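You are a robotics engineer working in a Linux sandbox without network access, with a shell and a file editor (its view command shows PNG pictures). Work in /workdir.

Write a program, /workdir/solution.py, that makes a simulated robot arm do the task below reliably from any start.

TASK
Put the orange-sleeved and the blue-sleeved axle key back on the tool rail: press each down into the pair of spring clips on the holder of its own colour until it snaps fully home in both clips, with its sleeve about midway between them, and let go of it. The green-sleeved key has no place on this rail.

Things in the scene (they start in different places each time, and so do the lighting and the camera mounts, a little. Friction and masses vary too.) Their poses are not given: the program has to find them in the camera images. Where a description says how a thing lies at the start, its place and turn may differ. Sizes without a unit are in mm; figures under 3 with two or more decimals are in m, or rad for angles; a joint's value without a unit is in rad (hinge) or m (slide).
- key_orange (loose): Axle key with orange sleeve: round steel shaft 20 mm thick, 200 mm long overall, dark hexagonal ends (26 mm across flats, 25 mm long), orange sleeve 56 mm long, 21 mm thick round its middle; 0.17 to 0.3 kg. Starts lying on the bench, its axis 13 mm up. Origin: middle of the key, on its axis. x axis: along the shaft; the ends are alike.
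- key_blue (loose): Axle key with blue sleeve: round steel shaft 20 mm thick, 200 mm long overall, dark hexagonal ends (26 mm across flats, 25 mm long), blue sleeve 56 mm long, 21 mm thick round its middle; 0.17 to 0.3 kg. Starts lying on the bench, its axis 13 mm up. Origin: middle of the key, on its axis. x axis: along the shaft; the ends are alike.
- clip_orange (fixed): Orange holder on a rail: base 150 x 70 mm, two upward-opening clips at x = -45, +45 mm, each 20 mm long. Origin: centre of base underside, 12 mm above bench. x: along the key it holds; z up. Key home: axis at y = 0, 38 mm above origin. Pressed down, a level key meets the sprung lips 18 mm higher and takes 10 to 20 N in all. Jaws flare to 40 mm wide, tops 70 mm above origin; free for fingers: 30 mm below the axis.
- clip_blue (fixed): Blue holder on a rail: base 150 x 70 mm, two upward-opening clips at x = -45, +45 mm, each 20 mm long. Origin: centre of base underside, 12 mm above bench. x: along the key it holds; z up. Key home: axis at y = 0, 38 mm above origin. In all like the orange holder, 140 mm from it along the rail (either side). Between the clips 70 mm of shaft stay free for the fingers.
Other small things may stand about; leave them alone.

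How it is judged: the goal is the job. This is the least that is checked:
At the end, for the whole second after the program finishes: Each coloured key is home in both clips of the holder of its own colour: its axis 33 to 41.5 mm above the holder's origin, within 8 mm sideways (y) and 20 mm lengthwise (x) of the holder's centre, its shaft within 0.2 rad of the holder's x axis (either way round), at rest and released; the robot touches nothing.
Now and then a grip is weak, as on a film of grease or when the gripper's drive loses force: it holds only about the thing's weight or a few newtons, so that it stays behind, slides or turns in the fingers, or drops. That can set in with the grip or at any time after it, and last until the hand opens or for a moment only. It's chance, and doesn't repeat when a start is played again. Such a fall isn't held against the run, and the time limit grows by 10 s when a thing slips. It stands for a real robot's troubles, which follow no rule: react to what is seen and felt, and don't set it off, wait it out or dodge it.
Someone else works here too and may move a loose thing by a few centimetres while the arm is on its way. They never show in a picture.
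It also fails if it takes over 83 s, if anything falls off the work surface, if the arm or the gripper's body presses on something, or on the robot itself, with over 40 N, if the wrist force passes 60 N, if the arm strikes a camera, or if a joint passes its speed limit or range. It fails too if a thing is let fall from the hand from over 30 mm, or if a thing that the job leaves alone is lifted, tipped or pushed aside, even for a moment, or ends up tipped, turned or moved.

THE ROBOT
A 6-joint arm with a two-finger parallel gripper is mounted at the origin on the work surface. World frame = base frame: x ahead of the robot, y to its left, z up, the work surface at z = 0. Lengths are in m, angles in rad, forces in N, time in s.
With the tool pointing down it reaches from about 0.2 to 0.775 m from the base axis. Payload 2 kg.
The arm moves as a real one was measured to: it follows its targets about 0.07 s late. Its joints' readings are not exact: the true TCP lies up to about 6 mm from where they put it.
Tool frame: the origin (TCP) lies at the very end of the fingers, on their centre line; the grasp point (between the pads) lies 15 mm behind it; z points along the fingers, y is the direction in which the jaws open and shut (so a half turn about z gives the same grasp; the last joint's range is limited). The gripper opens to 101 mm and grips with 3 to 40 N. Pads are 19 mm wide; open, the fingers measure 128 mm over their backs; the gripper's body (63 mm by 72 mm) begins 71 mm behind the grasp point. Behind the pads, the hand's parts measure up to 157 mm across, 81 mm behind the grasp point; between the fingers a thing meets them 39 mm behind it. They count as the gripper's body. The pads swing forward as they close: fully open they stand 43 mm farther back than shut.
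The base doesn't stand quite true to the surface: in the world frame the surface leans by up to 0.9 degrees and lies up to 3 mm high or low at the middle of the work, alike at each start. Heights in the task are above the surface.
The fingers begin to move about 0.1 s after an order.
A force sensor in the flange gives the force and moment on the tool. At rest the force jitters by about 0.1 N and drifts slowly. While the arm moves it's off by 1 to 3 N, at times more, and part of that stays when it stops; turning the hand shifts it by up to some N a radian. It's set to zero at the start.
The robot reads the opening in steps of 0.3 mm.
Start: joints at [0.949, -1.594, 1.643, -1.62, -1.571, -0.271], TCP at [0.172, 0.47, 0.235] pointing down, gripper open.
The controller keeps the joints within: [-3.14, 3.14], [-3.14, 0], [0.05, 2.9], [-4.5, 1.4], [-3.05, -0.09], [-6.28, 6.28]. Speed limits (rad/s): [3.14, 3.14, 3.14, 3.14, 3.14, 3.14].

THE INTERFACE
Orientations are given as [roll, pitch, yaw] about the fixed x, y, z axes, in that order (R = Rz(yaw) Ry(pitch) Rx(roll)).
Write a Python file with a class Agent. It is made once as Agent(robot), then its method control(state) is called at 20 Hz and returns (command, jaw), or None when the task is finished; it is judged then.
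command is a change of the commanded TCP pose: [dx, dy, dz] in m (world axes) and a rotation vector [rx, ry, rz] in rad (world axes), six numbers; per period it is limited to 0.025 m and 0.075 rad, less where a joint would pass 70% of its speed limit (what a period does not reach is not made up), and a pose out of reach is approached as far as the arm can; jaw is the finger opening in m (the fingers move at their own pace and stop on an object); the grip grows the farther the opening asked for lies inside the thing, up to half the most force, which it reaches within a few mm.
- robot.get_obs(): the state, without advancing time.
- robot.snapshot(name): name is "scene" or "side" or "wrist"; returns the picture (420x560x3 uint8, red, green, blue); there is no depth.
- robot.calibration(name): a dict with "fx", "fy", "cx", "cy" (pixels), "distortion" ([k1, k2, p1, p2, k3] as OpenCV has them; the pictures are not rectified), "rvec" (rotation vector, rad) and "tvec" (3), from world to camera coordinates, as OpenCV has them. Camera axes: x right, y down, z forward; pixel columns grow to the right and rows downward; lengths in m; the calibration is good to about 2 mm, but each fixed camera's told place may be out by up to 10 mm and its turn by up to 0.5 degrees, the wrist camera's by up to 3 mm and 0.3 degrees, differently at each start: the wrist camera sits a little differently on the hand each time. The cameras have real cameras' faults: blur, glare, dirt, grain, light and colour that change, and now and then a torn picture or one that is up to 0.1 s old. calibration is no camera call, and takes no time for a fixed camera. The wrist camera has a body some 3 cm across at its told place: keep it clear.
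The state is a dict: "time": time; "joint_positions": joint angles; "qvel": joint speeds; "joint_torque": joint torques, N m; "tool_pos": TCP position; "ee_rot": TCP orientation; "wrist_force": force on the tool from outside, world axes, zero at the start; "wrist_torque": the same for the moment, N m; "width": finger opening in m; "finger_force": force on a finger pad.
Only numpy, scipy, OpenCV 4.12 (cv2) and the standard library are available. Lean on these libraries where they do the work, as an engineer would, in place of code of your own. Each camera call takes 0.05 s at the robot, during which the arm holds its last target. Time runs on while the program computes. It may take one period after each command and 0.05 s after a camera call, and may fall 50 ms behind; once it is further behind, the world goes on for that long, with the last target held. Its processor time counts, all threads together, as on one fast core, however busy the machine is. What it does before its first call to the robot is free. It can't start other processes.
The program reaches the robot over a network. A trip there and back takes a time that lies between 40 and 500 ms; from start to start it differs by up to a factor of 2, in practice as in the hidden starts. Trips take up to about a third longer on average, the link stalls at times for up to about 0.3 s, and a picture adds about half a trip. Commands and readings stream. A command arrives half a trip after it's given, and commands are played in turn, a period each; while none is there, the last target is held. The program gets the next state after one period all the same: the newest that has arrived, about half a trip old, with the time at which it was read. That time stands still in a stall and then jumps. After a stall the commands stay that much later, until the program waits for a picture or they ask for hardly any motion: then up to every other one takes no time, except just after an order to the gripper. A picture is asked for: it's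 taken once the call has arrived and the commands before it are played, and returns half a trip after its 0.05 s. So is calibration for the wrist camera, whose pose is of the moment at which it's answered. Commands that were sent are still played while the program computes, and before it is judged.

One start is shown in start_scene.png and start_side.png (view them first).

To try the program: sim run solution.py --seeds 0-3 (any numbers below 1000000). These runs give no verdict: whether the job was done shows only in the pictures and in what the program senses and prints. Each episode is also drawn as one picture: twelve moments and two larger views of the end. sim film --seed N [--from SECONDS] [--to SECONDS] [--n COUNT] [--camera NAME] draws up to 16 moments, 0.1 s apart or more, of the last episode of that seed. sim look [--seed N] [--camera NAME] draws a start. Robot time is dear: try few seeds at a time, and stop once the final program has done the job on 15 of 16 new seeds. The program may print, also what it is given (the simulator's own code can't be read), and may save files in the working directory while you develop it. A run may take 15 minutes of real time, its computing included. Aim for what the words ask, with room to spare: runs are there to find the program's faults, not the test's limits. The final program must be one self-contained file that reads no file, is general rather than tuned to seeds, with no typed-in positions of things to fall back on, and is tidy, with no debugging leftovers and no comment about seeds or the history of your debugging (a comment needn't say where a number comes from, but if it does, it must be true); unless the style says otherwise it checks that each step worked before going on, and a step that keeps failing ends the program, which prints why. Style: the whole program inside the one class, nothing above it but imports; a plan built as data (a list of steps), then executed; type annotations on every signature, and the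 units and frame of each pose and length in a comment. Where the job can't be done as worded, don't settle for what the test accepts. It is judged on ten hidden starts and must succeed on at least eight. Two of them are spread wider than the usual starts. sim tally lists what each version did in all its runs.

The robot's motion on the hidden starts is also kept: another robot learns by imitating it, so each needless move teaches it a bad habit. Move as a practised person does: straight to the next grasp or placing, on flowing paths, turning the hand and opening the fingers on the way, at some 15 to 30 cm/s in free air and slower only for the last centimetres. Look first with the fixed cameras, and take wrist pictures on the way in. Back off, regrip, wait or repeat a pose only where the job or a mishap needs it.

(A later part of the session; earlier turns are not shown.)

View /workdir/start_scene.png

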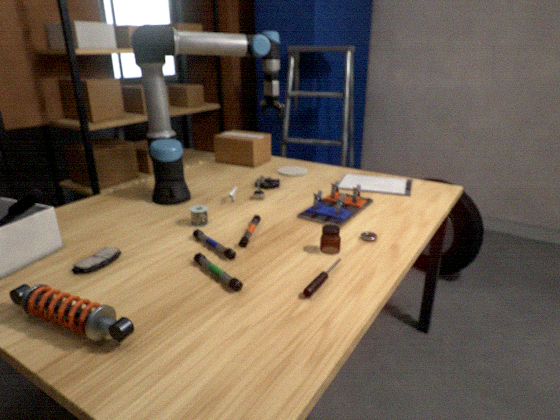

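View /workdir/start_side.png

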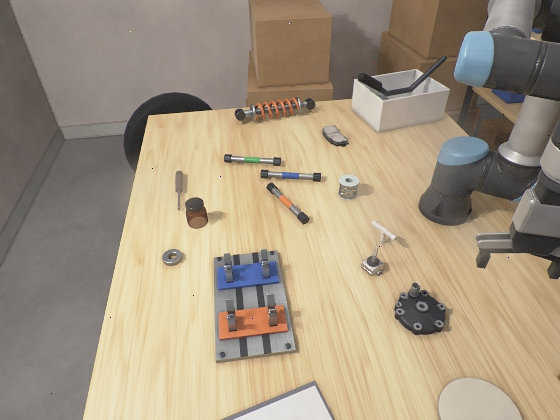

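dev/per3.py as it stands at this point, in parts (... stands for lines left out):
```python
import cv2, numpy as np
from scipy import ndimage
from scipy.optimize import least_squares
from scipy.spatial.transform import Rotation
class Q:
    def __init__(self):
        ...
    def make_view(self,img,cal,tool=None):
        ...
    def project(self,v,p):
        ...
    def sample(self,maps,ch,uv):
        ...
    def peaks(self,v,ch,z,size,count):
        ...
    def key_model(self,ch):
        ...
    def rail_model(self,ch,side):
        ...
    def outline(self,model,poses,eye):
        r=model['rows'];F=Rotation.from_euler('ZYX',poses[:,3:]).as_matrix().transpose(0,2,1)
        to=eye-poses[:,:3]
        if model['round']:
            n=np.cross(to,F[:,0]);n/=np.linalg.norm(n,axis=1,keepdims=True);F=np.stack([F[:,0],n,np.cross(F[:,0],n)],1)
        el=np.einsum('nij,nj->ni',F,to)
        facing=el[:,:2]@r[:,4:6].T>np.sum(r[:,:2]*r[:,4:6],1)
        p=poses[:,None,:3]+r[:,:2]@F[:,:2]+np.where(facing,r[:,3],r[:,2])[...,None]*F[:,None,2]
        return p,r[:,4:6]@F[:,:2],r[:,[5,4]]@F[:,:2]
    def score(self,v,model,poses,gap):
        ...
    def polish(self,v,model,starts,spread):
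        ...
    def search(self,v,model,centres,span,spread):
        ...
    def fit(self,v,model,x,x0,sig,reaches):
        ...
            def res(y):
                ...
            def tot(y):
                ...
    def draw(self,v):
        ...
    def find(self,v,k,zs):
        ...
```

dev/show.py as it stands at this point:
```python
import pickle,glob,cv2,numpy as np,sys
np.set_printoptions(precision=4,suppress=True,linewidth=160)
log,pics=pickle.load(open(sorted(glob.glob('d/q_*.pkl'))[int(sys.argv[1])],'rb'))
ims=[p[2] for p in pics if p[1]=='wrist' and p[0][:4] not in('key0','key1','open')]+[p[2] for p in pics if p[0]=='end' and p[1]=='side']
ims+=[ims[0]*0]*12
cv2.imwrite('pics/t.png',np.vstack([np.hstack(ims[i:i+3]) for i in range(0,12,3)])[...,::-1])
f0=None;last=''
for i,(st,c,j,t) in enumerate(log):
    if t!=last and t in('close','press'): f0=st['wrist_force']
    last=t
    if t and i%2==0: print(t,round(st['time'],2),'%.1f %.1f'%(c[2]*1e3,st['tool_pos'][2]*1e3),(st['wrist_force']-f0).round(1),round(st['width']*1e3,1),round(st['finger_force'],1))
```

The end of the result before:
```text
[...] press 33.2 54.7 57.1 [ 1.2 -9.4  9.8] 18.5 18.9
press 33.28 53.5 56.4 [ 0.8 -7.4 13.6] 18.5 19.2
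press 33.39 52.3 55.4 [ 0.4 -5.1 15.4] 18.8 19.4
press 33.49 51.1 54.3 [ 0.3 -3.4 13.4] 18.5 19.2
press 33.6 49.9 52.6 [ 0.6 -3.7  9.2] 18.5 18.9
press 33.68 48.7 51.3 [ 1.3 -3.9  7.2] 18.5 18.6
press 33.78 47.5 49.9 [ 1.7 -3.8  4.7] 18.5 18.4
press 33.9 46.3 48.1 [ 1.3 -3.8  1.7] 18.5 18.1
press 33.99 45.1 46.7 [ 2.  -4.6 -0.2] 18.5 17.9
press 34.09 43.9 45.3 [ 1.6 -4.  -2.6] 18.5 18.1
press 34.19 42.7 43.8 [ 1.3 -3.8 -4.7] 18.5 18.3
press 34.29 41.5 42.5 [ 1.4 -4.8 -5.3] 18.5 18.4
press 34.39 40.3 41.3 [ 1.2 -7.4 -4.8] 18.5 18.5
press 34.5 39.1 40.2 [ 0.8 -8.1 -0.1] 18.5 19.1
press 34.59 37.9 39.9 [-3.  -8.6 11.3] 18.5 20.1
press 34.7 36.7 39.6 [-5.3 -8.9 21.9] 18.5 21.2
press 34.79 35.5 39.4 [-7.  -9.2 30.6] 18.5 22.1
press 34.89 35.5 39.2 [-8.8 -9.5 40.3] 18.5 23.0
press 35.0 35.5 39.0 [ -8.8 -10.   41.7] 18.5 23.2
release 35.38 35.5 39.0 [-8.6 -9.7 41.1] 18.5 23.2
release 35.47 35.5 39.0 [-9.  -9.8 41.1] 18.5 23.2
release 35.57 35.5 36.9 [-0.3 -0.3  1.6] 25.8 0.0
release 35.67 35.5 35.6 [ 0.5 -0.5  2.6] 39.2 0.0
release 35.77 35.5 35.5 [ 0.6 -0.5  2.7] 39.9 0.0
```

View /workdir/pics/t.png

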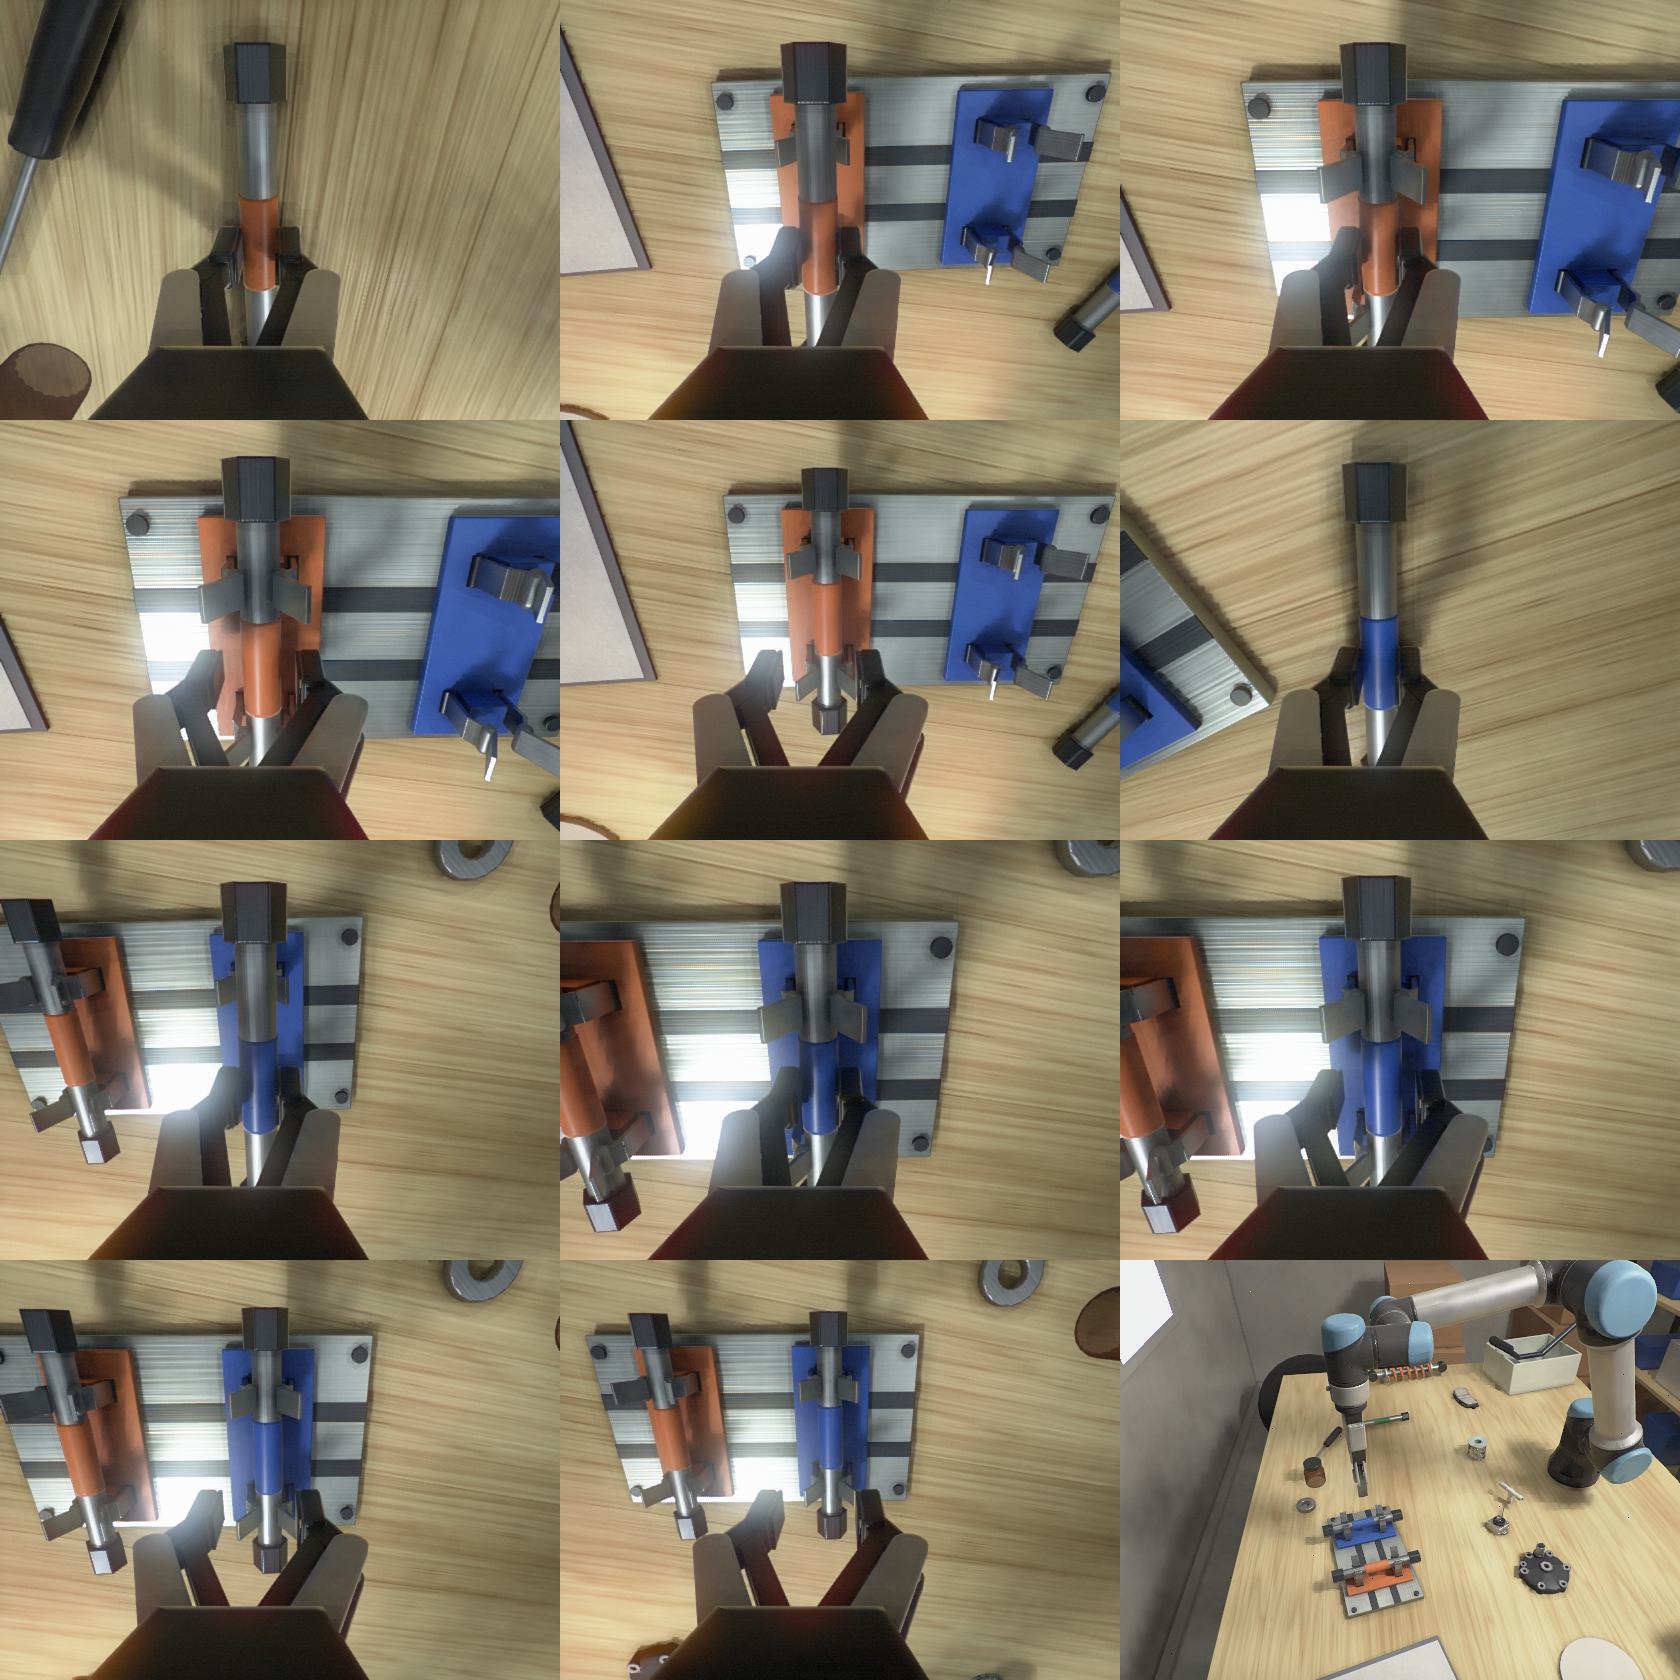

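```bash
cd /workdir; python3 dev/show.py 1 | awk '$1=="press" || ($1=="touch" && $4<-6)' | cut -c1-70
```

```bash
cd /workdir; cat > solution.py <<'E'
from collections import Counter
from collections.abc import Callable, Generator
from typing import Any

import cv2
import numpy as np
from scipy.optimize import least_squares
from scipy.spatial.transform import Rotation


class Agent:
    """Clips the orange and the blue axle key into the holders of their colours.

    Units are m, rad, N and s throughout. A pose is [x, y, z, yaw, pitch, roll] in the
    world frame, with R = Rz(yaw) Ry(pitch) Rx(roll):
      key     middle of its axis, x along the shaft;
      holder  centre of the top of its base, x along the key it holds, z up;
      hand    the TCP, x along the pads, z from the fingertips back to the wrist
              (so pitch = roll = 0 points the fingers straight down).
    Steps and moves are generators: they yield one command per period and return what
    went wrong, or None.
    """

    Command = tuple[np.ndarray, float]
    Action = Generator[Command, None, str | None]
    View = dict[str, np.ndarray]
    Model = dict[str, Any]

    # Key colours; with DARK they also index the feature maps of a view.
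    ORANGE, BLUE, DARK = 0, 1, 2
    NAMES = ("orange", "blue")

    # What remains to be done for a key, by where it is.
    STEPS = {
        "loose": ("approach", "grasp", "carry", "press", "release"),
        "on lips": ("push", "release"),
        "home": (),
    }
    MAX_FAILURES = 4  # of one step on one key

    # Heights, m, along world z.
    KEY_ON_BENCH = 0.013  # key axis above the bench
    HOLDER_TOP = 0.020  # holder pose above the bench
    SEAT = 0.030  # axis of a seated key above the holder pose
    LIPS = 0.018  # axis of a key on the lips above the seat
    SNAP = 0.0155  # axis above the seat where the pressing force peaks
    CLIP_TOP = 0.062  # above the holder pose
    CRUISE = 0.090  # TCP above the holder pose when crossing the bench
    HOVER = 0.060  # TCP above a key's axis for the wrist picture
    OVERVIEW = 0.140  # TCP above the holder pose for a picture of the whole rail
    GRIP_DEPTH = 0.011  # TCP below the axis of a gripped key

    # Other lengths, m.
    SLEEVE_RADIUS = 0.0105
    HOLDER_SPACING = 0.140  # along the holder's y
    OPENING = 0.040  # between the pads when passing over a key
    HELD_WIDTH = (0.015, 0.024)  # between the pads with a key in them
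    MAX_OFF_CENTRE = 0.018  # grip from the key's middle that still fits between the clips

    PERIOD = 0.05  # s
    SPEED = 0.28  # m/s in free air
    TURN_RATE = 1.2  # rad/s
    ACCELERATION = 0.75  # m/s^2, mean over a ramp

    def __init__(self, robot: Any) -> None:
        self.robot = robot
        self.state: dict[str, Any] = {}
        self.fresh = True  # false while the link stalls
        self.hand = np.zeros(6)  # commanded hand pose
        self.jaw = self.OPENING  # commanded opening, m
        self.mount: dict[str, Any] = {}  # wrist camera: lens, and place in the hand frame
        self.keys: dict[int, np.ndarray] = {}  # latest known poses
        self.holders: dict[int, np.ndarray] = {}
        self.order = [self.ORANGE, self.BLUE]
        self.where = dict.fromkeys(self.order, "loose")
        self.fallen: set[int] = set()  # keys that may not lie flat on the bench
        self.picked_at: np.ndarray | None = None  # hand pose at the grip, while a key is carried
        self.seat_pose = np.zeros(6)  # hand pose that puts the carried key home
        self.rng = np.random.default_rng(0)
        self.job = self.run()

    def control(self, state: dict[str, Any]) -> Command | None:
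        self.fresh = state["time"] != self.state.get("time")
        self.state = state
        return next(self.job, None)

    # ---------------------------------------------------------------- plan

    def build_plan(self) -> list[tuple[str, int]]:
        """The steps still to do, as (method name, key colour)."""
        plan = [(step, colour) for colour in self.order for step in self.STEPS[self.where[colour]]]
        return plan + [("inspect", colour) for colour in reversed(self.order)]

    def run(self) -> Action:
        """Surveys the bench, then executes the plan, planning anew after each mishap."""
        self.hand = self.measured_hand(self.state)
        problem = self.survey()
        if problem:
            print(f"Giving up: {problem}.")
            return problem
        plan = self.build_plan()
        failures: Counter[tuple[str, int]] = Counter()
        while plan:
            step, colour = plan.pop(0)
            problem = yield from getattr(self, step)(colour)
            if problem:
                failures[step, colour] += 1
                print(f"{self.state['time']:.1f} s, {self.NAMES[colour]} key, {step}: {problem}.")
                if failures[step, colour] >= self.MAX_FAILURES:
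                    print(f"Giving up: step '{step}' keeps failing.")
                    return problem
                plan = [("recover", colour)]
            elif step == "recover":
                plan = self.build_plan()
        print("Both keys are home.")
        return None

    def survey(self) -> str | None:
        """Finds the rail and both keys with the fixed cameras and picks the shorter order."""
        self.read_mount()
        for camera in ("side", "side", "scene", "scene"):
            view = self.look(camera)
            if not self.holders:
                self.find_rail(view)
            for colour in set(self.order) - set(self.keys):
                key = self.find_key(view, colour)
                if key is not None:
                    self.keys[colour] = key
            if self.holders and len(self.keys) == 2:
                self.order = min(self.order, self.order[::-1], key=self.route_length)
                return None
        return "the fixed cameras don't show " + ("both keys" if self.holders else "the rail")

    def route_length(self, order: list[int]) -> float:
        """Length, m in the world's xy plane, of the hand's route for this order of keys."""
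        stops = [self.hand] + [poses[c] for c in order for poses in (self.keys, self.holders)]
        return float(np.linalg.norm(np.diff(np.array(stops)[:, :2], axis=0), axis=1).sum())

    # ---------------------------------------------------------------- steps

    def approach(self, colour: int) -> Action:
        """Brings the open hand over the key and measures it with the wrist camera."""
        self.jaw = self.OPENING
        for _ in range(3):
            hover = self.facing_hand(self.keys[colour])
            hover[2] += self.HOVER
            hover[4:] = 0
            if colour in self.fallen:
                hover[2] = max(hover[2], self.cruise_height())
            yield from self.travel(hover)
            yield from self.settle()
            key = self.find_key(self.look("wrist"), colour)
            if key is None:
                key = self.find_key(self.look("wrist"), colour)
            if key is None:
                return "not seen under the hand"
            self.keys[colour] = key
            error = self.facing_hand(key) - self.hand
            if np.linalg.norm(error[:2]) < 0.03 and abs(error[3]) < 0.3:
                return None
        return "it keeps moving"

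    def grasp(self, colour: int) -> Action:
        """Lowers the fingers around the sleeve and grips it."""
        key = self.facing_hand(self.keys[colour])
        key[4:] = [np.clip(key[4], -0.5, 0.5) if abs(key[4]) > 0.05 else 0, 0]
        goal = key.copy()
        goal[:3] = self.to_world(key, np.array([self.grip_offset(key), 0, -self.GRIP_DEPTH]))
        if colour in self.fallen and self.near_rail(key):
            yield from self.descend(goal + [0, 0, 0.035, 0, 0, 0])
            yield from self.feel_down(goal[2])
            if self.hand[2] > goal[2] + 0.007:
                return "the fingers met something beside it"
        else:
            yield from self.descend(goal)
        self.jaw = 0.0
        yield self.command(self.hand)
        seen = self.key_in_hand(self.look("wrist"), colour)
        if not (yield from self.wait_for(self.gripping_firmly, 0.8)):
            return "no firm grip"
        if seen is None or abs(self.to_local(self.hand, seen[:3])[0]) > self.MAX_OFF_CENTRE:
            return "not gripped by its middle"
        self.picked_at = self.hand.copy()
        return None

    def carry(self, colour: int) -> Action:
        """Takes the key over its holder and measures both in one wrist picture."""
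        hover = self.facing_hand(self.holders[colour])
        hover[2] = self.cruise_height()
        hover[4:] = 0
        problem = yield from self.travel(hover, self.key_lost)
        if not problem:
            yield from self.settle()
        for _ in range(2):
            if problem or self.key_lost():
                return self.note_fall(colour)
            view = self.look("wrist")
            key = self.key_in_hand(view, colour)
            if key is not None and self.refine_rail(view, colour, [key]):
                break
            yield from self.settle()
        else:
            return "it isn't seen in the hand" if key is None else "its holder isn't seen"
        offset = self.to_local(self.hand, key[:3])
        if abs(offset[0]) > self.MAX_OFF_CENTRE or abs(key[4]) > 0.6:
            return "it has shifted in the fingers"
        # Key and holder share the camera's mounting error, so it cancels here.
        holder = self.facing_hand(self.holders[colour])
        pose = np.zeros(6)
        pose[3] = self.hand[3] + holder[3] - key[3]
        pose[4] = -np.clip(key[4], -0.35, 0.35) if abs(key[4]) > 0.08 else 0
        pose[:3] = holder[:3] + [0, 0, self.SEAT] - self.to_world(pose, offset)
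        self.seat_pose = pose
        return None

    def press(self, colour: int) -> Action:
        """Presses the gripped key through the lips and onto its seat."""
        problem = yield from self.snap_in(colour, self.seat_pose, self.key_lost)
        self.picked_at = None
        self.fallen.add(colour)
        self.keys[colour] = self.seated_key(colour)
        return problem

    def push(self, colour: int) -> Action:
        """Pushes a key that lies on the lips home with the tips of the shut fingers."""
        pose = self.facing_hand(self.seated_key(colour))
        pose[2] += self.SLEEVE_RADIUS
        pose[4:] = 0
        self.jaw = 0.0
        yield from self.travel(np.r_[pose[:2], self.cruise_height(), pose[3:]])
        if not (yield from self.wait_for(self.fingers_shut, 1.5)):
            return "the fingers don't shut"
        return (yield from self.snap_in(colour, pose, None))

    def release(self, colour: int) -> Action:
        """Lets go of the seated key."""
        self.where[colour] = "home"
        return (yield from self.let_go())

    def inspect(self, colour: int) -> Action:
        """Rises from the rail and checks in a wrist picture that the key is home."""
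        if self.hand[2] < self.holders[colour][2] + self.OVERVIEW - 0.01:
            yield from self.rise(self.holders[colour][2] + self.OVERVIEW)
            yield from self.settle()
        for _ in range(2):
            key = self.key_in_clips(self.look("wrist"), colour)
            if key is not None and self.classify(colour, key) == "home":
                return None
        return "not seen in its seat"

    def recover(self, colour: int) -> Action:
        """Frees the hand after a mishap and finds out where the key is now."""
        if self.picked_at is not None:
            yield from self.put_back(colour)
        yield from self.let_go()
        self.fallen.add(colour)
        yield from self.rise(self.cruise_height())
        yield from self.settle()
        key = self.locate(colour)
        if key is None:
            lookout = np.r_[self.keys[colour][:2], self.hand[2] + 0.08, self.hand[3], 0, 0]
            yield from self.travel(lookout)
            yield from self.settle()
            key = self.locate(colour)
        if key is None:
            return "no camera shows it"
        self.keys[colour] = key
        self.where[colour] = self.classify(colour, key)
        return None

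    # ---------------------------------------------------------------- parts of steps

    def snap_in(self, colour: int, seat: np.ndarray, alarm: Callable[[], str | None] | None) -> Action:
        """Moves down to the hand pose `seat`, feeling for the lips' snap and then the seat.

        The seat is stiff and the readings come late, so the command may lead the measured
        height only by a set distance: that bounds the force however slow the link is.
        """
        rest = self.state["wrist_force"][2]  # N, world z
        speed = 0.035  # m/s through the lips
        problem = yield from self.descend(seat + [0, 0, self.LIPS + 0.007, 0, 0, 0], alarm, speed)
        if problem:
            return problem
        floor = self.holders[colour][2] + 0.004  # world z: the fingertips stay off the base
        seat_z, peak, trough = seat[2], 0.0, np.inf
        for _ in range(round(6 / self.PERIOD)):
            force, height = self.state["wrist_force"][2] - rest, self.state["tool_pos"][2]
            if alarm and (problem := alarm()):
                return problem
            if np.isfinite(trough) or (peak > 6 and force < 0.6 * peak):
                trough = min(trough, force)
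                if force > trough + 5 and height < seat_z + 0.005:
                    return None
            elif force > peak and height < seat[2] + self.LIPS + 0.004:
                peak = force
                if peak > 6:
                    seat_z = height - self.SNAP
            if force > 32:
                return "it jams"
            if height < max(seat_z - 0.004, floor):
                return "it slides in the fingers"
            step = np.clip(0.3 * (self.hand[2] - seat_z), 0.01 * self.PERIOD, speed * self.PERIOD)
            lowest = max(min(seat_z + 0.002, height - 0.002), height - (0.008 if force < 24 else 0.004))
            yield self.lower(step, lowest)
        return "it doesn't go in"

    def feel_down(self, goal_z: float) -> Action:
        """Creeps down to world height `goal_z`; stops just short of anything in the way."""
        yield from self.settle()
        rest = self.state["wrist_force"][2]  # N, world z
        for _ in range(round(12 / self.PERIOD)):
            height = self.state["tool_pos"][2]
            if self.state["wrist_force"][2] - rest > 7:
                yield from self.rise(height + 0.003)
                break
            if self.hand[2] < goal_z + 1e-4:
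                break
            yield self.lower(0.02 * self.PERIOD, max(goal_z, height - 0.0028))
        return None

    def put_back(self, colour: int) -> Action:
        """Lays a key that sits badly in the fingers down where it was picked up."""
        spot, self.picked_at = self.picked_at, None
        problem = yield from self.travel(np.r_[spot[:2], self.cruise_height(), spot[3:]], self.key_lost)
        if problem:
            return self.note_fall(colour)
        return (yield from self.feel_down(spot[2]))

    def let_go(self) -> Action:
        """Takes the load off the fingers and opens them, unless they are shut on nothing."""
        if self.fingers_shut():
            return None
        self.jaw = self.OPENING
        if self.state["tool_pos"][2] - self.hand[2] < 0.004:
            yield self.command(np.r_[self.hand[:2], self.state["tool_pos"][2], self.hand[3:]])
        opened = yield from self.wait_for(self.fingers_open, 1.5)
        return None if opened else "the fingers don't open"

    def note_fall(self, colour: int) -> str:
        """Records that the key has left the fingers, somewhere below the hand."""
        self.picked_at = None
        self.keys[colour][:2] = self.state["tool_pos"][:2]
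        return "it slipped out of the fingers"

    def key_lost(self) -> str | None:
        return "it slipped out of the fingers" if self.state["width"] < self.HELD_WIDTH[0] else None

    def gripping_firmly(self) -> bool:
        return self.HELD_WIDTH[0] < self.state["width"] < self.HELD_WIDTH[1] and self.state["finger_force"] > 10

    def fingers_open(self) -> bool:
        return self.state["width"] > self.OPENING - 0.01

    def fingers_shut(self) -> bool:
        return self.state["width"] < 0.004

    # ---------------------------------------------------------------- geometry

    @staticmethod
    def rotation(pose: np.ndarray) -> Rotation:
        return Rotation.from_euler("ZYX", pose[..., 3:])

    def to_world(self, pose: np.ndarray, points: np.ndarray) -> np.ndarray:
        """Points given in the frame of `pose`, in the world frame."""
        return pose[:3] + points @ self.rotation(pose).as_matrix().T

    def to_local(self, pose: np.ndarray, points: np.ndarray) -> np.ndarray:
        """Points given in the world frame, in the frame of `pose`."""
        return (points - pose[:3]) @ self.rotation(pose).as_matrix()

    def measured_hand(self, state: dict[str, Any]) -> np.ndarray:
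        """The hand pose that the joints report, its yaw unwrapped to the commanded one."""
        turn = Rotation.from_euler("xyz", state["ee_rot"]) * Rotation.from_euler("x", np.pi)
        pose = np.r_[state["tool_pos"], turn.as_euler("ZYX")]
        pose[3] += 2 * np.pi * round((self.hand[3] - pose[3]) / (2 * np.pi))
        return pose

    def facing_hand(self, pose: np.ndarray) -> np.ndarray:
        """The pose of a thing with like ends, turned by half turns to the hand's yaw."""
        halves = round((np.clip(self.hand[3], -3.5, 3.5) - pose[3]) / np.pi)
        return np.r_[pose[:3], pose[3] + halves * np.pi, pose[4:] * (-1) ** halves]

    def cruise_height(self) -> float:
        """World z of the TCP at which a carried key clears the clips."""
        return max(holder[2] for holder in self.holders.values()) + self.CRUISE

    def seated_key(self, colour: int) -> np.ndarray:
        """The pose of the key when it is home."""
        return self.holders[colour] + [0, 0, self.SEAT, 0, 0, 0]

    def near_rail(self, pose: np.ndarray) -> bool:
        """Whether fingers around this pose could come down on the rail."""
        return any((abs(self.to_local(h, pose[:3])[:2]) < 0.13).all() for h in self.holders.values())

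    def classify(self, colour: int, key: np.ndarray) -> str:
        """Where the key is, judged by its shaft at the two clips (in the seated key's frame)."""
        shaft = self.to_local(self.seated_key(colour), self.to_world(key, np.outer([-0.045, 0.045], [1, 0, 0])))
        if abs(shaft[:, 0].mean()) > 0.012 or abs(shaft[:, 1]).max() > 0.007:
            return "loose"
        if shaft[:, 2].max() < self.LIPS / 2:
            return "home"
        return "on lips" if shaft[:, 2].max() < self.LIPS + 0.008 else "loose"

    def grip_offset(self, key: np.ndarray) -> float:
        """Where to grip, m along the key's x: its middle, unless a clip is in a finger's way."""
        jaws = np.array([[x, y, 0] for x in (-0.053, -0.037, 0.037, 0.053) for y in (-0.02, 0, 0.02)])
        clips = np.vstack([self.to_world(holder, jaws) for holder in self.holders.values()])
        clips[:, 2] = key[2]
        along, across = self.to_local(key, clips)[:, :2].T
        offsets = np.array([0, 0.005, -0.005, 0.01, -0.01, 0.014, -0.014])
        gaps = np.maximum(abs(along - offsets[:, None]) - 0.012, abs(across) - self.OPENING / 2 - 0.016)
        return float(offsets[np.minimum(gaps.min(axis=1), 0.003).argmax()])

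    # ---------------------------------------------------------------- motion

    def command(self, pose: np.ndarray) -> Command:
        """The command that makes `pose` the commanded hand pose."""
        turn = self.rotation(pose) * self.rotation(self.hand).inv()
        change = np.r_[pose[:3] - self.hand[:3], turn.as_rotvec()]
        self.hand = pose.copy()
        return change, self.jaw

    def lower(self, step: float, lowest: float) -> Command:
        """Goes down by up to `step` m, but not below world z `lowest` and not in a stall."""
        drop = np.clip(self.hand[2] - lowest, 0, step) if self.fresh else 0
        return self.command(self.hand - [0, 0, drop, 0, 0, 0])

    def settle(self) -> Action:
        """Lets the arm catch up with its target, as a wrist picture may be slightly old."""
        for _ in range(2):
            yield self.command(self.hand)
        return None

    def wait_for(self, done: Callable[[], bool], timeout: float) -> Generator[Command, None, bool]:
        """Holds still until `done`, for at most `timeout` s of fresh readings."""
        while not done() and timeout > 0:
            timeout -= self.PERIOD * self.fresh
            yield self.command(self.hand)
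        return done()

    def stroke(self, change: np.ndarray, end_speed: float = 0.0) -> np.ndarray:
        """Splits a change of pose into one row per period, with smooth speed ramps."""
        length = max(np.linalg.norm(change[:3]), np.linalg.norm(change[3:]) * self.SPEED / self.TURN_RATE)
        if length < 1e-6:
            return np.zeros((0, 6))
        ramp = min(self.SPEED / self.ACCELERATION, np.sqrt(length / self.ACCELERATION))
        top_speed = ramp * self.ACCELERATION
        count = int(np.ceil((length / top_speed + ramp) / self.PERIOD))
        time = (np.arange(count) + 0.5) * self.PERIOD
        up = np.sin(np.pi / 2 * np.minimum(time / ramp, 1)) ** 2
        speed = up * (end_speed + (top_speed - end_speed) * up[::-1])
        return np.outer(speed / speed.sum(), change)

    def play(self, strokes: list[tuple[int, np.ndarray]], alarm: Callable[[], str | None] | None) -> Action:
        """Plays overlapping strokes, each given with its first period; brakes on an alarm."""
        path = np.zeros((max(start + len(rows) for start, rows in strokes), 6))
        for start, rows in strokes:
            path[start:start + len(rows)] += rows
        for change in path:
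            if alarm and (problem := alarm()):
                for share in (0.7, 0.4, 0.15) if change[2] > -1e-4 else ():
                    yield self.command(self.hand + share * change)
                return problem
            yield self.command(self.hand + change)
        return None

    def rise(self, height: float) -> Action:
        """Moves straight up to world z `height`, if the hand is lower."""
        rows = self.stroke(np.array([0, 0, max(height - self.hand[2], 0), 0, 0, 0]))
        return (yield from self.play([(0, rows)], None))

    def travel(self, goal: np.ndarray, alarm: Callable[[], str | None] | None = None) -> Action:
        """Moves to the hand pose `goal` on one arc: up, across above the clips, and down."""
        across = goal - self.hand
        top = max(goal[2], self.cruise_height()) if np.linalg.norm(across[:2]) > 0.06 else goal[2]
        across[2] = min(top - self.hand[2], 0)
        up = self.stroke(np.array([0, 0, max(top - self.hand[2], 0), 0, 0, 0]))
        over = self.stroke(across)
        down = self.stroke(np.array([0, 0, goal[2] - top, 0, 0, 0]))
        start = len(up) // 2
        landing = max(start + len(over) + 1 - len(down), len(up))
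        return (yield from self.play([(0, up), (start, over), (landing, down)], alarm))

    def descend(self, goal: np.ndarray, alarm: Callable[[], str | None] | None = None,
                end_speed: float = 0.0) -> Action:
        """Moves down to the hand pose `goal`, lining up during the first part of the way."""
        drop = np.array([0, 0, goal[2] - self.hand[2], 0, 0, 0])
        align, down = self.stroke(goal - self.hand - drop), self.stroke(drop, end_speed)
        return (yield from self.play([(0, align), (max(len(align) - len(down) // 2 - 1, 0), down)], alarm))

    # ---------------------------------------------------------------- pictures

    def read_mount(self) -> None:
        """Notes the wrist camera's place on the hand; call it while the arm is at rest."""
        self.mount = self.robot.calibration("wrist")
        turn = Rotation.from_rotvec(self.mount["rvec"])
        self.mount["eye"] = self.to_local(self.hand, -turn.inv().apply(self.mount["tvec"]))
        self.mount["turn"] = turn * self.rotation(self.hand)

    def look(self, camera: str) -> View:
        """Takes a picture; the arm must be at rest for one from the wrist."""
        picture = self.robot.snapshot(camera)
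        if camera != "wrist":
            lens = self.robot.calibration(camera)
            turn = Rotation.from_rotvec(lens["rvec"])
            return self.make_view(picture, lens, turn, -turn.inv().apply(lens["tvec"]))
        self.state = self.robot.get_obs()
        measured = self.measured_hand(self.state)
        if np.linalg.norm((measured - self.hand) * [1, 1, 0, 0.2, 0, 0]) > 0.004 and abs(self.state["qvel"]).max() < 0.02:
            self.hand = measured  # a move was cut short by the arm's limits
        return self.wrist_view(picture)

    def wrist_view(self, picture: np.ndarray) -> View:
        """The view of the wrist camera at the commanded pose, with the gripper blanked out."""
        turn = self.mount["turn"] * self.rotation(self.hand).inv()
        view = self.make_view(picture, self.mount, turn, self.to_world(self.hand, self.mount["eye"]))
        # Gripper parts as corners in the hand frame, m; the pads draw back as they open.
        pad = max(self.state["width"] / 2, self.SLEEVE_RADIUS)
        tip = 0.043 * (pad / 0.05) ** 2
        parts = [self.box((-0.032, 0.032), (-0.038, 0.038), (0.1, 0.15))]
        for side in (-1, 1):
            finger = self.box((-0.01, 0.011), (pad - 0.001, pad + 0.012), (tip - 0.001, tip + 0.03))
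            knuckle = self.box((-0.006, 0.016), (pad + 0.004, pad + 0.032), (tip + 0.03, tip + 0.035))
            root = self.box((0.008, 0.016), (0.006, 0.042), (0.095, 0.11))
            parts += [finger * [1, side, 1], np.vstack([knuckle, root]) * [1, side, 1]]
        return self.blank(view, [self.to_world(self.hand, part) for part in parts])

    def make_view(self, picture: np.ndarray, lens: dict[str, Any], turn: Rotation, eye: np.ndarray) -> View:
        """Feature maps (orange, blue, dark) of the rectified picture, with its projection.

        `turn` takes world to camera axes and `eye` is the camera's place, m in the world.
        Colour ratios ignore shadows and serve to find things; colour differences leave
        edges where they are and serve to measure them.
        """
        matrix = np.array([[lens["fx"], 0, lens["cx"]], [0, lens["fy"], lens["cy"]], [0, 0, 1]])
        rectified = cv2.undistort(picture, matrix, np.asarray(lens["distortion"]))
        smooth = cv2.GaussianBlur(rectified.astype(np.float32), (0, 0), 0.8)
        red, green, blue = cv2.split(smooth)
        differences = np.stack([red - green, blue - green, -(red + green + blue) / 3])
        red, green, blue = cv2.split(cv2.log(smooth + 15))
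        ratios = np.stack([1.3 * red - green - 0.3 * blue, blue - 0.7 * green - 0.3 * red, -(red + green + blue) / 6])
        return {"ratios": ratios, "differences": differences, "projection": matrix @ turn.as_matrix(), "eye": eye}

    @staticmethod
    def box(xs: tuple[float, float], ys: tuple[float, float], zs: tuple[float, float]) -> np.ndarray:
        return np.array([[x, y, z] for x in xs for y in ys for z in zs])

    def blank(self, view: View, solids: list[np.ndarray]) -> View:
        """The view with NaN where convex solids (corners, m in the world) hide the scene."""
        mask = np.zeros(view["ratios"].shape[1:], np.float32)
        for corners in solids:
            pixels = np.clip(self.project(view, corners), -5000, 5000).round().astype(np.int32)
            cv2.fillConvexPoly(mask, cv2.convexHull(pixels), np.nan)
        return view | {name: view[name] + mask for name in ("ratios", "differences")}

    @staticmethod
    def project(view: View, points: np.ndarray) -> np.ndarray:
        """Pixels (column, row) of points given in m in the world frame."""
        rays = (points - view["eye"]) @ view["projection"].T
        return rays[..., :2] / np.maximum(rays[..., 2:], 1e-3)

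    @staticmethod
    def sample(maps: np.ndarray, channels: np.ndarray, pixels: np.ndarray) -> np.ndarray:
        """Map values at pixels[i, j], from map channels[j]; NaN where nothing is seen."""
        values = np.empty(pixels.shape[:2], np.float32)
        for channel in np.unique(channels):
            chosen = channels == channel
            values[:, chosen] = cv2.remap(maps[channel], pixels[:, chosen].astype(np.float32), None,
                                          cv2.INTER_LINEAR, borderMode=cv2.BORDER_CONSTANT, borderValue=np.nan)
        return values

    # ---------------------------------------------------------------- outline models

    @staticmethod
    def make_model(edges: list[tuple], is_round: bool) -> Model:
        """Samples straight edges, given in m in the thing's own frame.

        An edge is (start xy, end xy, number of points, z if its face is turned away from
        the camera, z if turned towards it, outward xy, the map that is higher inside).
        A round thing's frame is rolled about x until its z faces the camera.
        """
        rows = np.array([[*xy, away, towards, *outward, channel, index]
                         for index, (start, end, count, away, towards, outward, channel) in enumerate(edges)
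                         for xy in np.linspace(start, end, count)])
        return {"xy": rows[:, :2], "z": rows[:, 2:4], "outward": rows[:, 4:6], "channel": rows[:, 6].astype(int),
                "edges": np.eye(len(edges))[rows[:, 7].astype(int)], "round": is_round}

    def key_model(self, colour: int, sleeve_sides: bool = True) -> Model:
        """Sleeve and hexagonal ends; the sleeve's sides don't show over its own holder."""
        edges = []
        for side in (-1, 1):
            edges += [
                ((side * 0.028, -0.004), (side * 0.028, 0.004), 4, 0.01, 0.01, (side, 0), colour),
                ((side * 0.1, -0.005), (side * 0.1, 0.005), 4, 0.013, -0.013, (side, 0), self.DARK),
                ((0.08, side * 0.0146), (0.095, side * 0.0146), 4, 0, 0, (0, side), self.DARK),
                ((-0.08, side * 0.0146), (-0.095, side * 0.0146), 4, 0, 0, (0, side), self.DARK),
            ]
            if sleeve_sides:
                y = side * self.SLEEVE_RADIUS
                edges.append(((-0.022, y), (0.022, y), 6, 0, 0, (0, side), colour))
        return self.make_model(edges, True)

    def rail_model(self, colour: int) -> Model:
        """Both bases, in the frame of one holder: the blue one lies at +y of the orange one."""
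        edges = []
        for channel in (self.ORANGE, self.BLUE):
            y = (channel - colour) * self.HOLDER_SPACING
            for side in (-1, 1):
                edges += [
                    ((-0.066, y + side * 0.035), (0.066, y + side * 0.035), 10, 0, -0.008, (0, side), channel),
                    ((side * 0.075, y - 0.03), (side * 0.075, y + 0.03), 8, 0, -0.008, (side, 0), channel),
                ]
        return self.make_model(edges, False)

    def outline(self, view: View, model: Model, poses: np.ndarray) -> tuple[np.ndarray, np.ndarray, np.ndarray]:
        """For each pose: the outline's points (m), outward and edgewise directions, in the world."""
        axes = self.rotation(poses).as_matrix().transpose(0, 2, 1)
        to_eye = view["eye"] - poses[:, :3]
        if model["round"]:
            across = np.cross(to_eye, axes[:, 0])
            across /= np.linalg.norm(across, axis=1, keepdims=True)
            axes = np.stack([axes[:, 0], across, np.cross(axes[:, 0], across)], axis=1)
        eye = np.einsum("nij,nj->ni", axes[:, :2], to_eye)
        facing = eye @ model["outward"].T > np.sum(model["xy"] * model["outward"], axis=1)
        z = np.where(facing, model["z"][:, 1], model["z"][:, 0])
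        points = poses[:, None, :3] + model["xy"] @ axes[:, :2] + z[..., None] * axes[:, None, 2]
        return points, model["outward"] @ axes[:, :2], model["outward"][:, ::-1] @ axes[:, :2]

    def score(self, view: View, model: Model, poses: np.ndarray, gap: float) -> np.ndarray:
        """For each pose, 0 to 1: how well all edges stand out, compared `gap` m to either side."""
        points, outward, _ = self.outline(view, model, poses)
        inside, outside = (self.sample(view["ratios"], model["channel"], self.project(view, points + shift * outward))
                           for shift in (-gap, gap))
        contrast = inside - outside
        seen = ~np.isnan(contrast)
        contrast = np.nan_to_num(contrast / (abs(contrast) + 0.15))
        per_edge = (contrast @ model["edges"] + 0.1) / (seen @ model["edges"] + 0.5)
        return np.exp(np.log(np.clip(per_edge, 0.05, 1)).mean(axis=1))

    def blobs(self, view: View, colour: int, height: float, size: float, count: int) -> np.ndarray:
        """The most coloured spots of radius `size` m within reach, as world points at z = `height`."""
        step = 0.004  # m
        grid = np.stack(np.meshgrid(np.arange(0.1, 0.9, step), np.arange(-0.65, 0.65, step), height), -1)[:, :, 0]
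        plan = self.sample(view["ratios"], np.full(grid.shape[1], colour), self.project(view, grid))
        plan[np.isnan(plan)] = np.nanmedian(plan)
        plan = cv2.GaussianBlur(plan, (0, 0), size / step) - cv2.GaussianBlur(plan, (0, 0), 2.5 * size / step)
        peaks = plan == cv2.dilate(plan, np.ones((5, 5)))
        return grid[peaks][np.argsort(-plan[peaks])[:count]]

    def sweep(self, view: View, model: Model, centres: np.ndarray, span: float, count: int) -> np.ndarray:
        """The best `count` level poses at these world points, over yaws from 0 to `span`."""
        yaws = np.arange(0, span, 0.1)
        poses = np.zeros((len(centres), len(yaws), 6))
        poses[..., :3], poses[..., 3] = centres[:, None], yaws
        scores = self.score(view, model, poses.reshape(-1, 6), 0.009).reshape(len(centres), -1)
        return poses[np.arange(len(centres)), scores.argmax(axis=1)][np.argsort(-scores.max(axis=1))[:count]]

    def match(self, view: View, model: Model, starts: np.ndarray, spread: np.ndarray,
              samples: int = 150) -> tuple[np.ndarray, float, float]:
        """The best pose near any of `starts`, its score and the share of its outline that fits.

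        `spread` (m and rad, like a pose) is how far the starts may be off.
        """
        for scale, gap in ((1, 0.007), (0.6, 0.005), (0.35, 0.003), (0.15, 0.002)):  # gap in m
            noise = self.rng.normal(size=(samples, 6)) * spread * scale
            noise[0] = 0
            poses = starts[:, None] + noise
            scores = self.score(view, model, poses.reshape(-1, 6), gap).reshape(len(starts), -1)
            starts = np.take_along_axis(poses, np.argsort(-scores)[:, :4, None], axis=1).mean(axis=1)
        pose, share = starts[scores.max(axis=1).argmax()], 0.0
        for reach in (5.0, 2.5):  # pixels
            pose, share = self.fit_edges(view, model, pose, np.maximum(2 * spread, 1e-5), reach)
        return pose, float(scores.max()), share

    def fit_edges(self, view: View, model: Model, start: np.ndarray, spread: np.ndarray,
                  reach: float) -> tuple[np.ndarray, float]:
        """Fits the outline to the steepest edges within `reach` pixels of it."""
        points, outward, along = (array[0] for array in self.outline(view, model, start[None]))
        pixels = self.project(view, points)
        normals = (self.project(view, points + 1e-3 * along) - pixels)[:, ::-1] * [1, -1]
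        normals /= np.linalg.norm(normals, axis=1, keepdims=True) + 1e-9
        normals *= np.sign(np.sum(normals * (self.project(view, points + 1e-3 * outward) - pixels), axis=1))[:, None]
        offsets = np.arange(-reach - 1, reach + 1.1, 0.25)
        profiles = self.sample(view["differences"], model["channel"], pixels + offsets[:, None, None] * normals)
        slopes, offsets = np.nan_to_num(profiles[:-8] - profiles[8:]), offsets[4:-4]
        steepest = (slopes * np.exp(-0.5 * (offsets[:, None] / (2 * reach)) ** 2)).argmax(axis=0)
        targets = pixels + offsets[steepest, None] * normals
        seen = ~np.isnan(profiles).any(axis=0)
        found = seen & (slopes.max(axis=0) > 4)

        def misses(pose: np.ndarray) -> np.ndarray:
            shown = self.project(view, self.outline(view, model, pose[None])[0][0])
            return np.sum((shown - targets) * normals, axis=1)[found]

        def residuals(change: np.ndarray) -> np.ndarray:
            scaled = misses(start + change * spread) / max(reach / 4, 0.7)
            return np.r_[np.sign(scaled) * np.sqrt(np.log1p(scaled ** 2)), change]

        pose = start + least_squares(residuals, np.zeros(6), max_nfev=6).x * spread
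        return pose, float(np.sum(abs(misses(pose)) < 1.5) / max(seen.sum(), 20))

    # ---------------------------------------------------------------- finding things

    def find_rail(self, view: View) -> bool:
        """Searches the bench for the two holders."""
        model = self.rail_model(self.ORANGE)
        starts = self.sweep(view, model, self.blobs(view, self.ORANGE, self.HOLDER_TOP, 0.035, 8), 2 * np.pi, 3)
        pose, score, share = self.match(view, model, starts, np.array([0.01, 0.01, 0, 0.05, 0, 0]))
        if score < 0.22 or share < 0.7:
            return False
        self.set_holders(self.ORANGE, pose)
        return True

    def refine_rail(self, view: View, colour: int, keys: list[np.ndarray]) -> bool:
        """Measures the holders in a wrist view, ignoring what `keys` and seated keys hide."""
        keys = keys + [self.seated_key(c) for c in self.order if self.where[c] == "home"]
        hull = self.box((-0.102, 0.102), (-0.016, 0.016), (-0.008, 0.008))
        view = self.blank(view, [self.to_world(key * [1, 1, 1, 1, 1, 0], hull) for key in keys])
        start = self.holders[colour] * [1, 1, 1, 1, 0, 0]
        spread = np.array([0.009, 0.009, 0.004, 0.025, 0.004, 0.004])
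        pose, score, share = self.match(view, self.rail_model(colour), start[None], spread, 250)
        if score < 0.22 or share < 0.5:
            return False
        self.set_holders(colour, pose)
        return True

    def set_holders(self, colour: int, pose: np.ndarray) -> None:
        """Records both holders from the pose of one."""
        for other in self.order:
            place = self.to_world(pose, np.array([0, (other - colour) * self.HOLDER_SPACING, 0]))
            self.holders[other] = np.r_[place, pose[3:]]

    def find_key(self, view: View, colour: int) -> np.ndarray | None:
        """Searches the bench for a key; one that has fallen may also lean or lie on the rail."""
        model = self.key_model(colour)
        starts = self.sweep(view, model, self.blobs(view, colour, self.KEY_ON_BENCH, 0.012, 14), np.pi, 3)
        is_close = np.linalg.norm(view["eye"] - self.hand[:3]) < 0.3  # only then does size tell height
        spread = np.array([0.007, 0.007, 0.005 * is_close, 0.05, 0.003, 0])
        pose, score, share = self.match(view, model, starts, spread)
        if colour in self.fallen and not (score > 0.35 and share > 0.85):
            middle = (self.holders[self.ORANGE] + self.holders[self.BLUE]) / 2
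            grid = np.stack(np.meshgrid(np.arange(-0.1, 0.101, 0.01), np.arange(-0.16, 0.161, 0.01), 0.025), -1)
            on_rail = self.sweep(view, model, self.to_world(middle, grid.reshape(-1, 3)), np.pi, 6)
            spread = np.array([0.008, 0.008, 0.016, 0.06, 0.16, 0])
            pose, score, share = self.match(view, model, np.vstack([starts, on_rail]), spread, 600)
        return pose if score > 0.27 and share > 0.65 else None

    def key_in_hand(self, view: View, colour: int) -> np.ndarray | None:
        """The pose of the key between the pads, if it is there."""
        model = self.key_model(colour, sleeve_sides=False)
        start = np.r_[self.to_world(self.hand, np.array([0, 0, self.GRIP_DEPTH])), self.hand[3:]]
        pose, score, share = self.match(view, model, start[None], np.array([0.004, 0.004, 0.003, 0.003, 0.015, 0]))
        if score < 0.27 or share < 0.7:
            starts = start + np.outer(np.linspace(-0.6, 0.6, 7), [0, 0, 0, 0, 1, 0])
            pose, score, share = self.match(view, model, starts, np.array([0.008, 0.008, 0.005, 0.003, 0.08, 0]), 400)
        return pose if score > 0.22 and share > 0.6 else None

    def key_in_clips(self, view: View, colour: int) -> np.ndarray | None:
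        """The pose of the key if it lies in its holder, seated or not; from a wrist view."""
        seat = self.seated_key(colour)
        self.refine_rail(view, colour, [seat])
        seat = self.seated_key(colour)
        tilt = self.LIPS / 0.09  # rad, with only one clip snapped
        starts = seat + [[0, 0, share * self.LIPS, 0, pitch, 0]
                         for share, pitch in ((0, 0), (1, 0), (0.5, tilt), (0.5, -tilt))]
        spread = np.array([0.004, 0.004, 0.003, 0.008, 0.02, 0])
        pose, score, share = self.match(view, self.key_model(colour, sleeve_sides=False), starts, spread)
        return pose if score > 0.25 and share > 0.6 else None

    def locate(self, colour: int) -> np.ndarray | None:
        """Looks for a key after a mishap, with the wrist camera first."""
        view = self.look("wrist")
        key = self.key_in_clips(view, colour) if self.near_rail(self.hand) else None
        if key is None:
            key = self.find_key(view, colour)
        for camera in ("side", "scene"):
            if key is None:
                key = self.find_key(self.look(camera), colour)
        return key
E
cat > dev/off.py <<'E'
import sys;sys.path.insert(0,'/workdir')
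import pickle,glob,time,cv2,numpy as np
from solution import Agent
np.set_printoptions(precision=4,suppress=True,linewidth=200)
class R:
    def calibration(s,c): return dict(s.cal)
    def snapshot(s,c): return s.im
    def get_obs(s): return s.o
class A(Agent):
    def match(s,v,m,*a):
        t=time.time();r=super().match(v,m,*a);print('    match',r[0],round(r[1],2),round(r[2],2),round(time.time()-t,3))
        s.last=(v,m,r[0]);return r
    def draw(s,im):
        v,m,p=s.last;l=s.mount;K=np.array([[l['fx'],0,l['cx']],[0,l['fy'],l['cy']],[0,0,1]])
        I=cv2.undistort(im,K,l['distortion']);mk=np.isnan(v['ratios'][0]);I[mk]=I[mk]*.7+[70,70,0];I=cv2.resize(I,None,fx=1.5,fy=1.5)
        for u in s.project(v,s.outline(v,m,p[None])[0][0]): cv2.circle(I,tuple(np.round(u*1.5+.25).astype(int).tolist()),2,(0,255,0),-1)
        return I
if __name__=='__main__':
  ims=[]
  for f in sorted(glob.glob('d/q_*.pkl')):
    log,pics=pickle.load(open(f,'rb'));r=R();a=A(r)
    for tag,c,im,cal,o in pics:
        r.cal,r.im,r.o=cal,im,o;a.state=o;a.hand=a.measured_hand(o);print(tag,c,a.hand[:4])
        if c=='wrist': a.read_mount()
        v=a.look(c);k=int(tag[-1]) if tag[-1] in'01' else 0
        if tag=='start': a.find_rail(v)
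        elif tag[:3]=='key': a.find_key(v,k)
        elif tag[:4] in('open','grip','held','pres'):
            K=a.key_in_hand(v,k);print('   inhand',None if K is None else a.to_local(a.hand,K[:3]))
            if tag[:4]=='held': ims.append(a.draw(im));a.refine_rail(v,k,[K]);ims.append(a.draw(im))
        elif tag[:4] in('afte','end') and c=='wrist':
            for k in([0,1] if tag=='end' else [k]):
                a.where[k]='home';K=a.key_in_clips(v,k);print('   seat',None if K is None else (a.to_local(a.seated_key(k),K[:3]),a.classify(k,K)))
                if tag=='end': ims.append(a.draw(im))
  cv2.imwrite('pics/t.png',np.vstack([np.hstack(ims[i:i+3]) for i in range(0,12,3)])[...,::-1])
E
python3 dev/off.py
```

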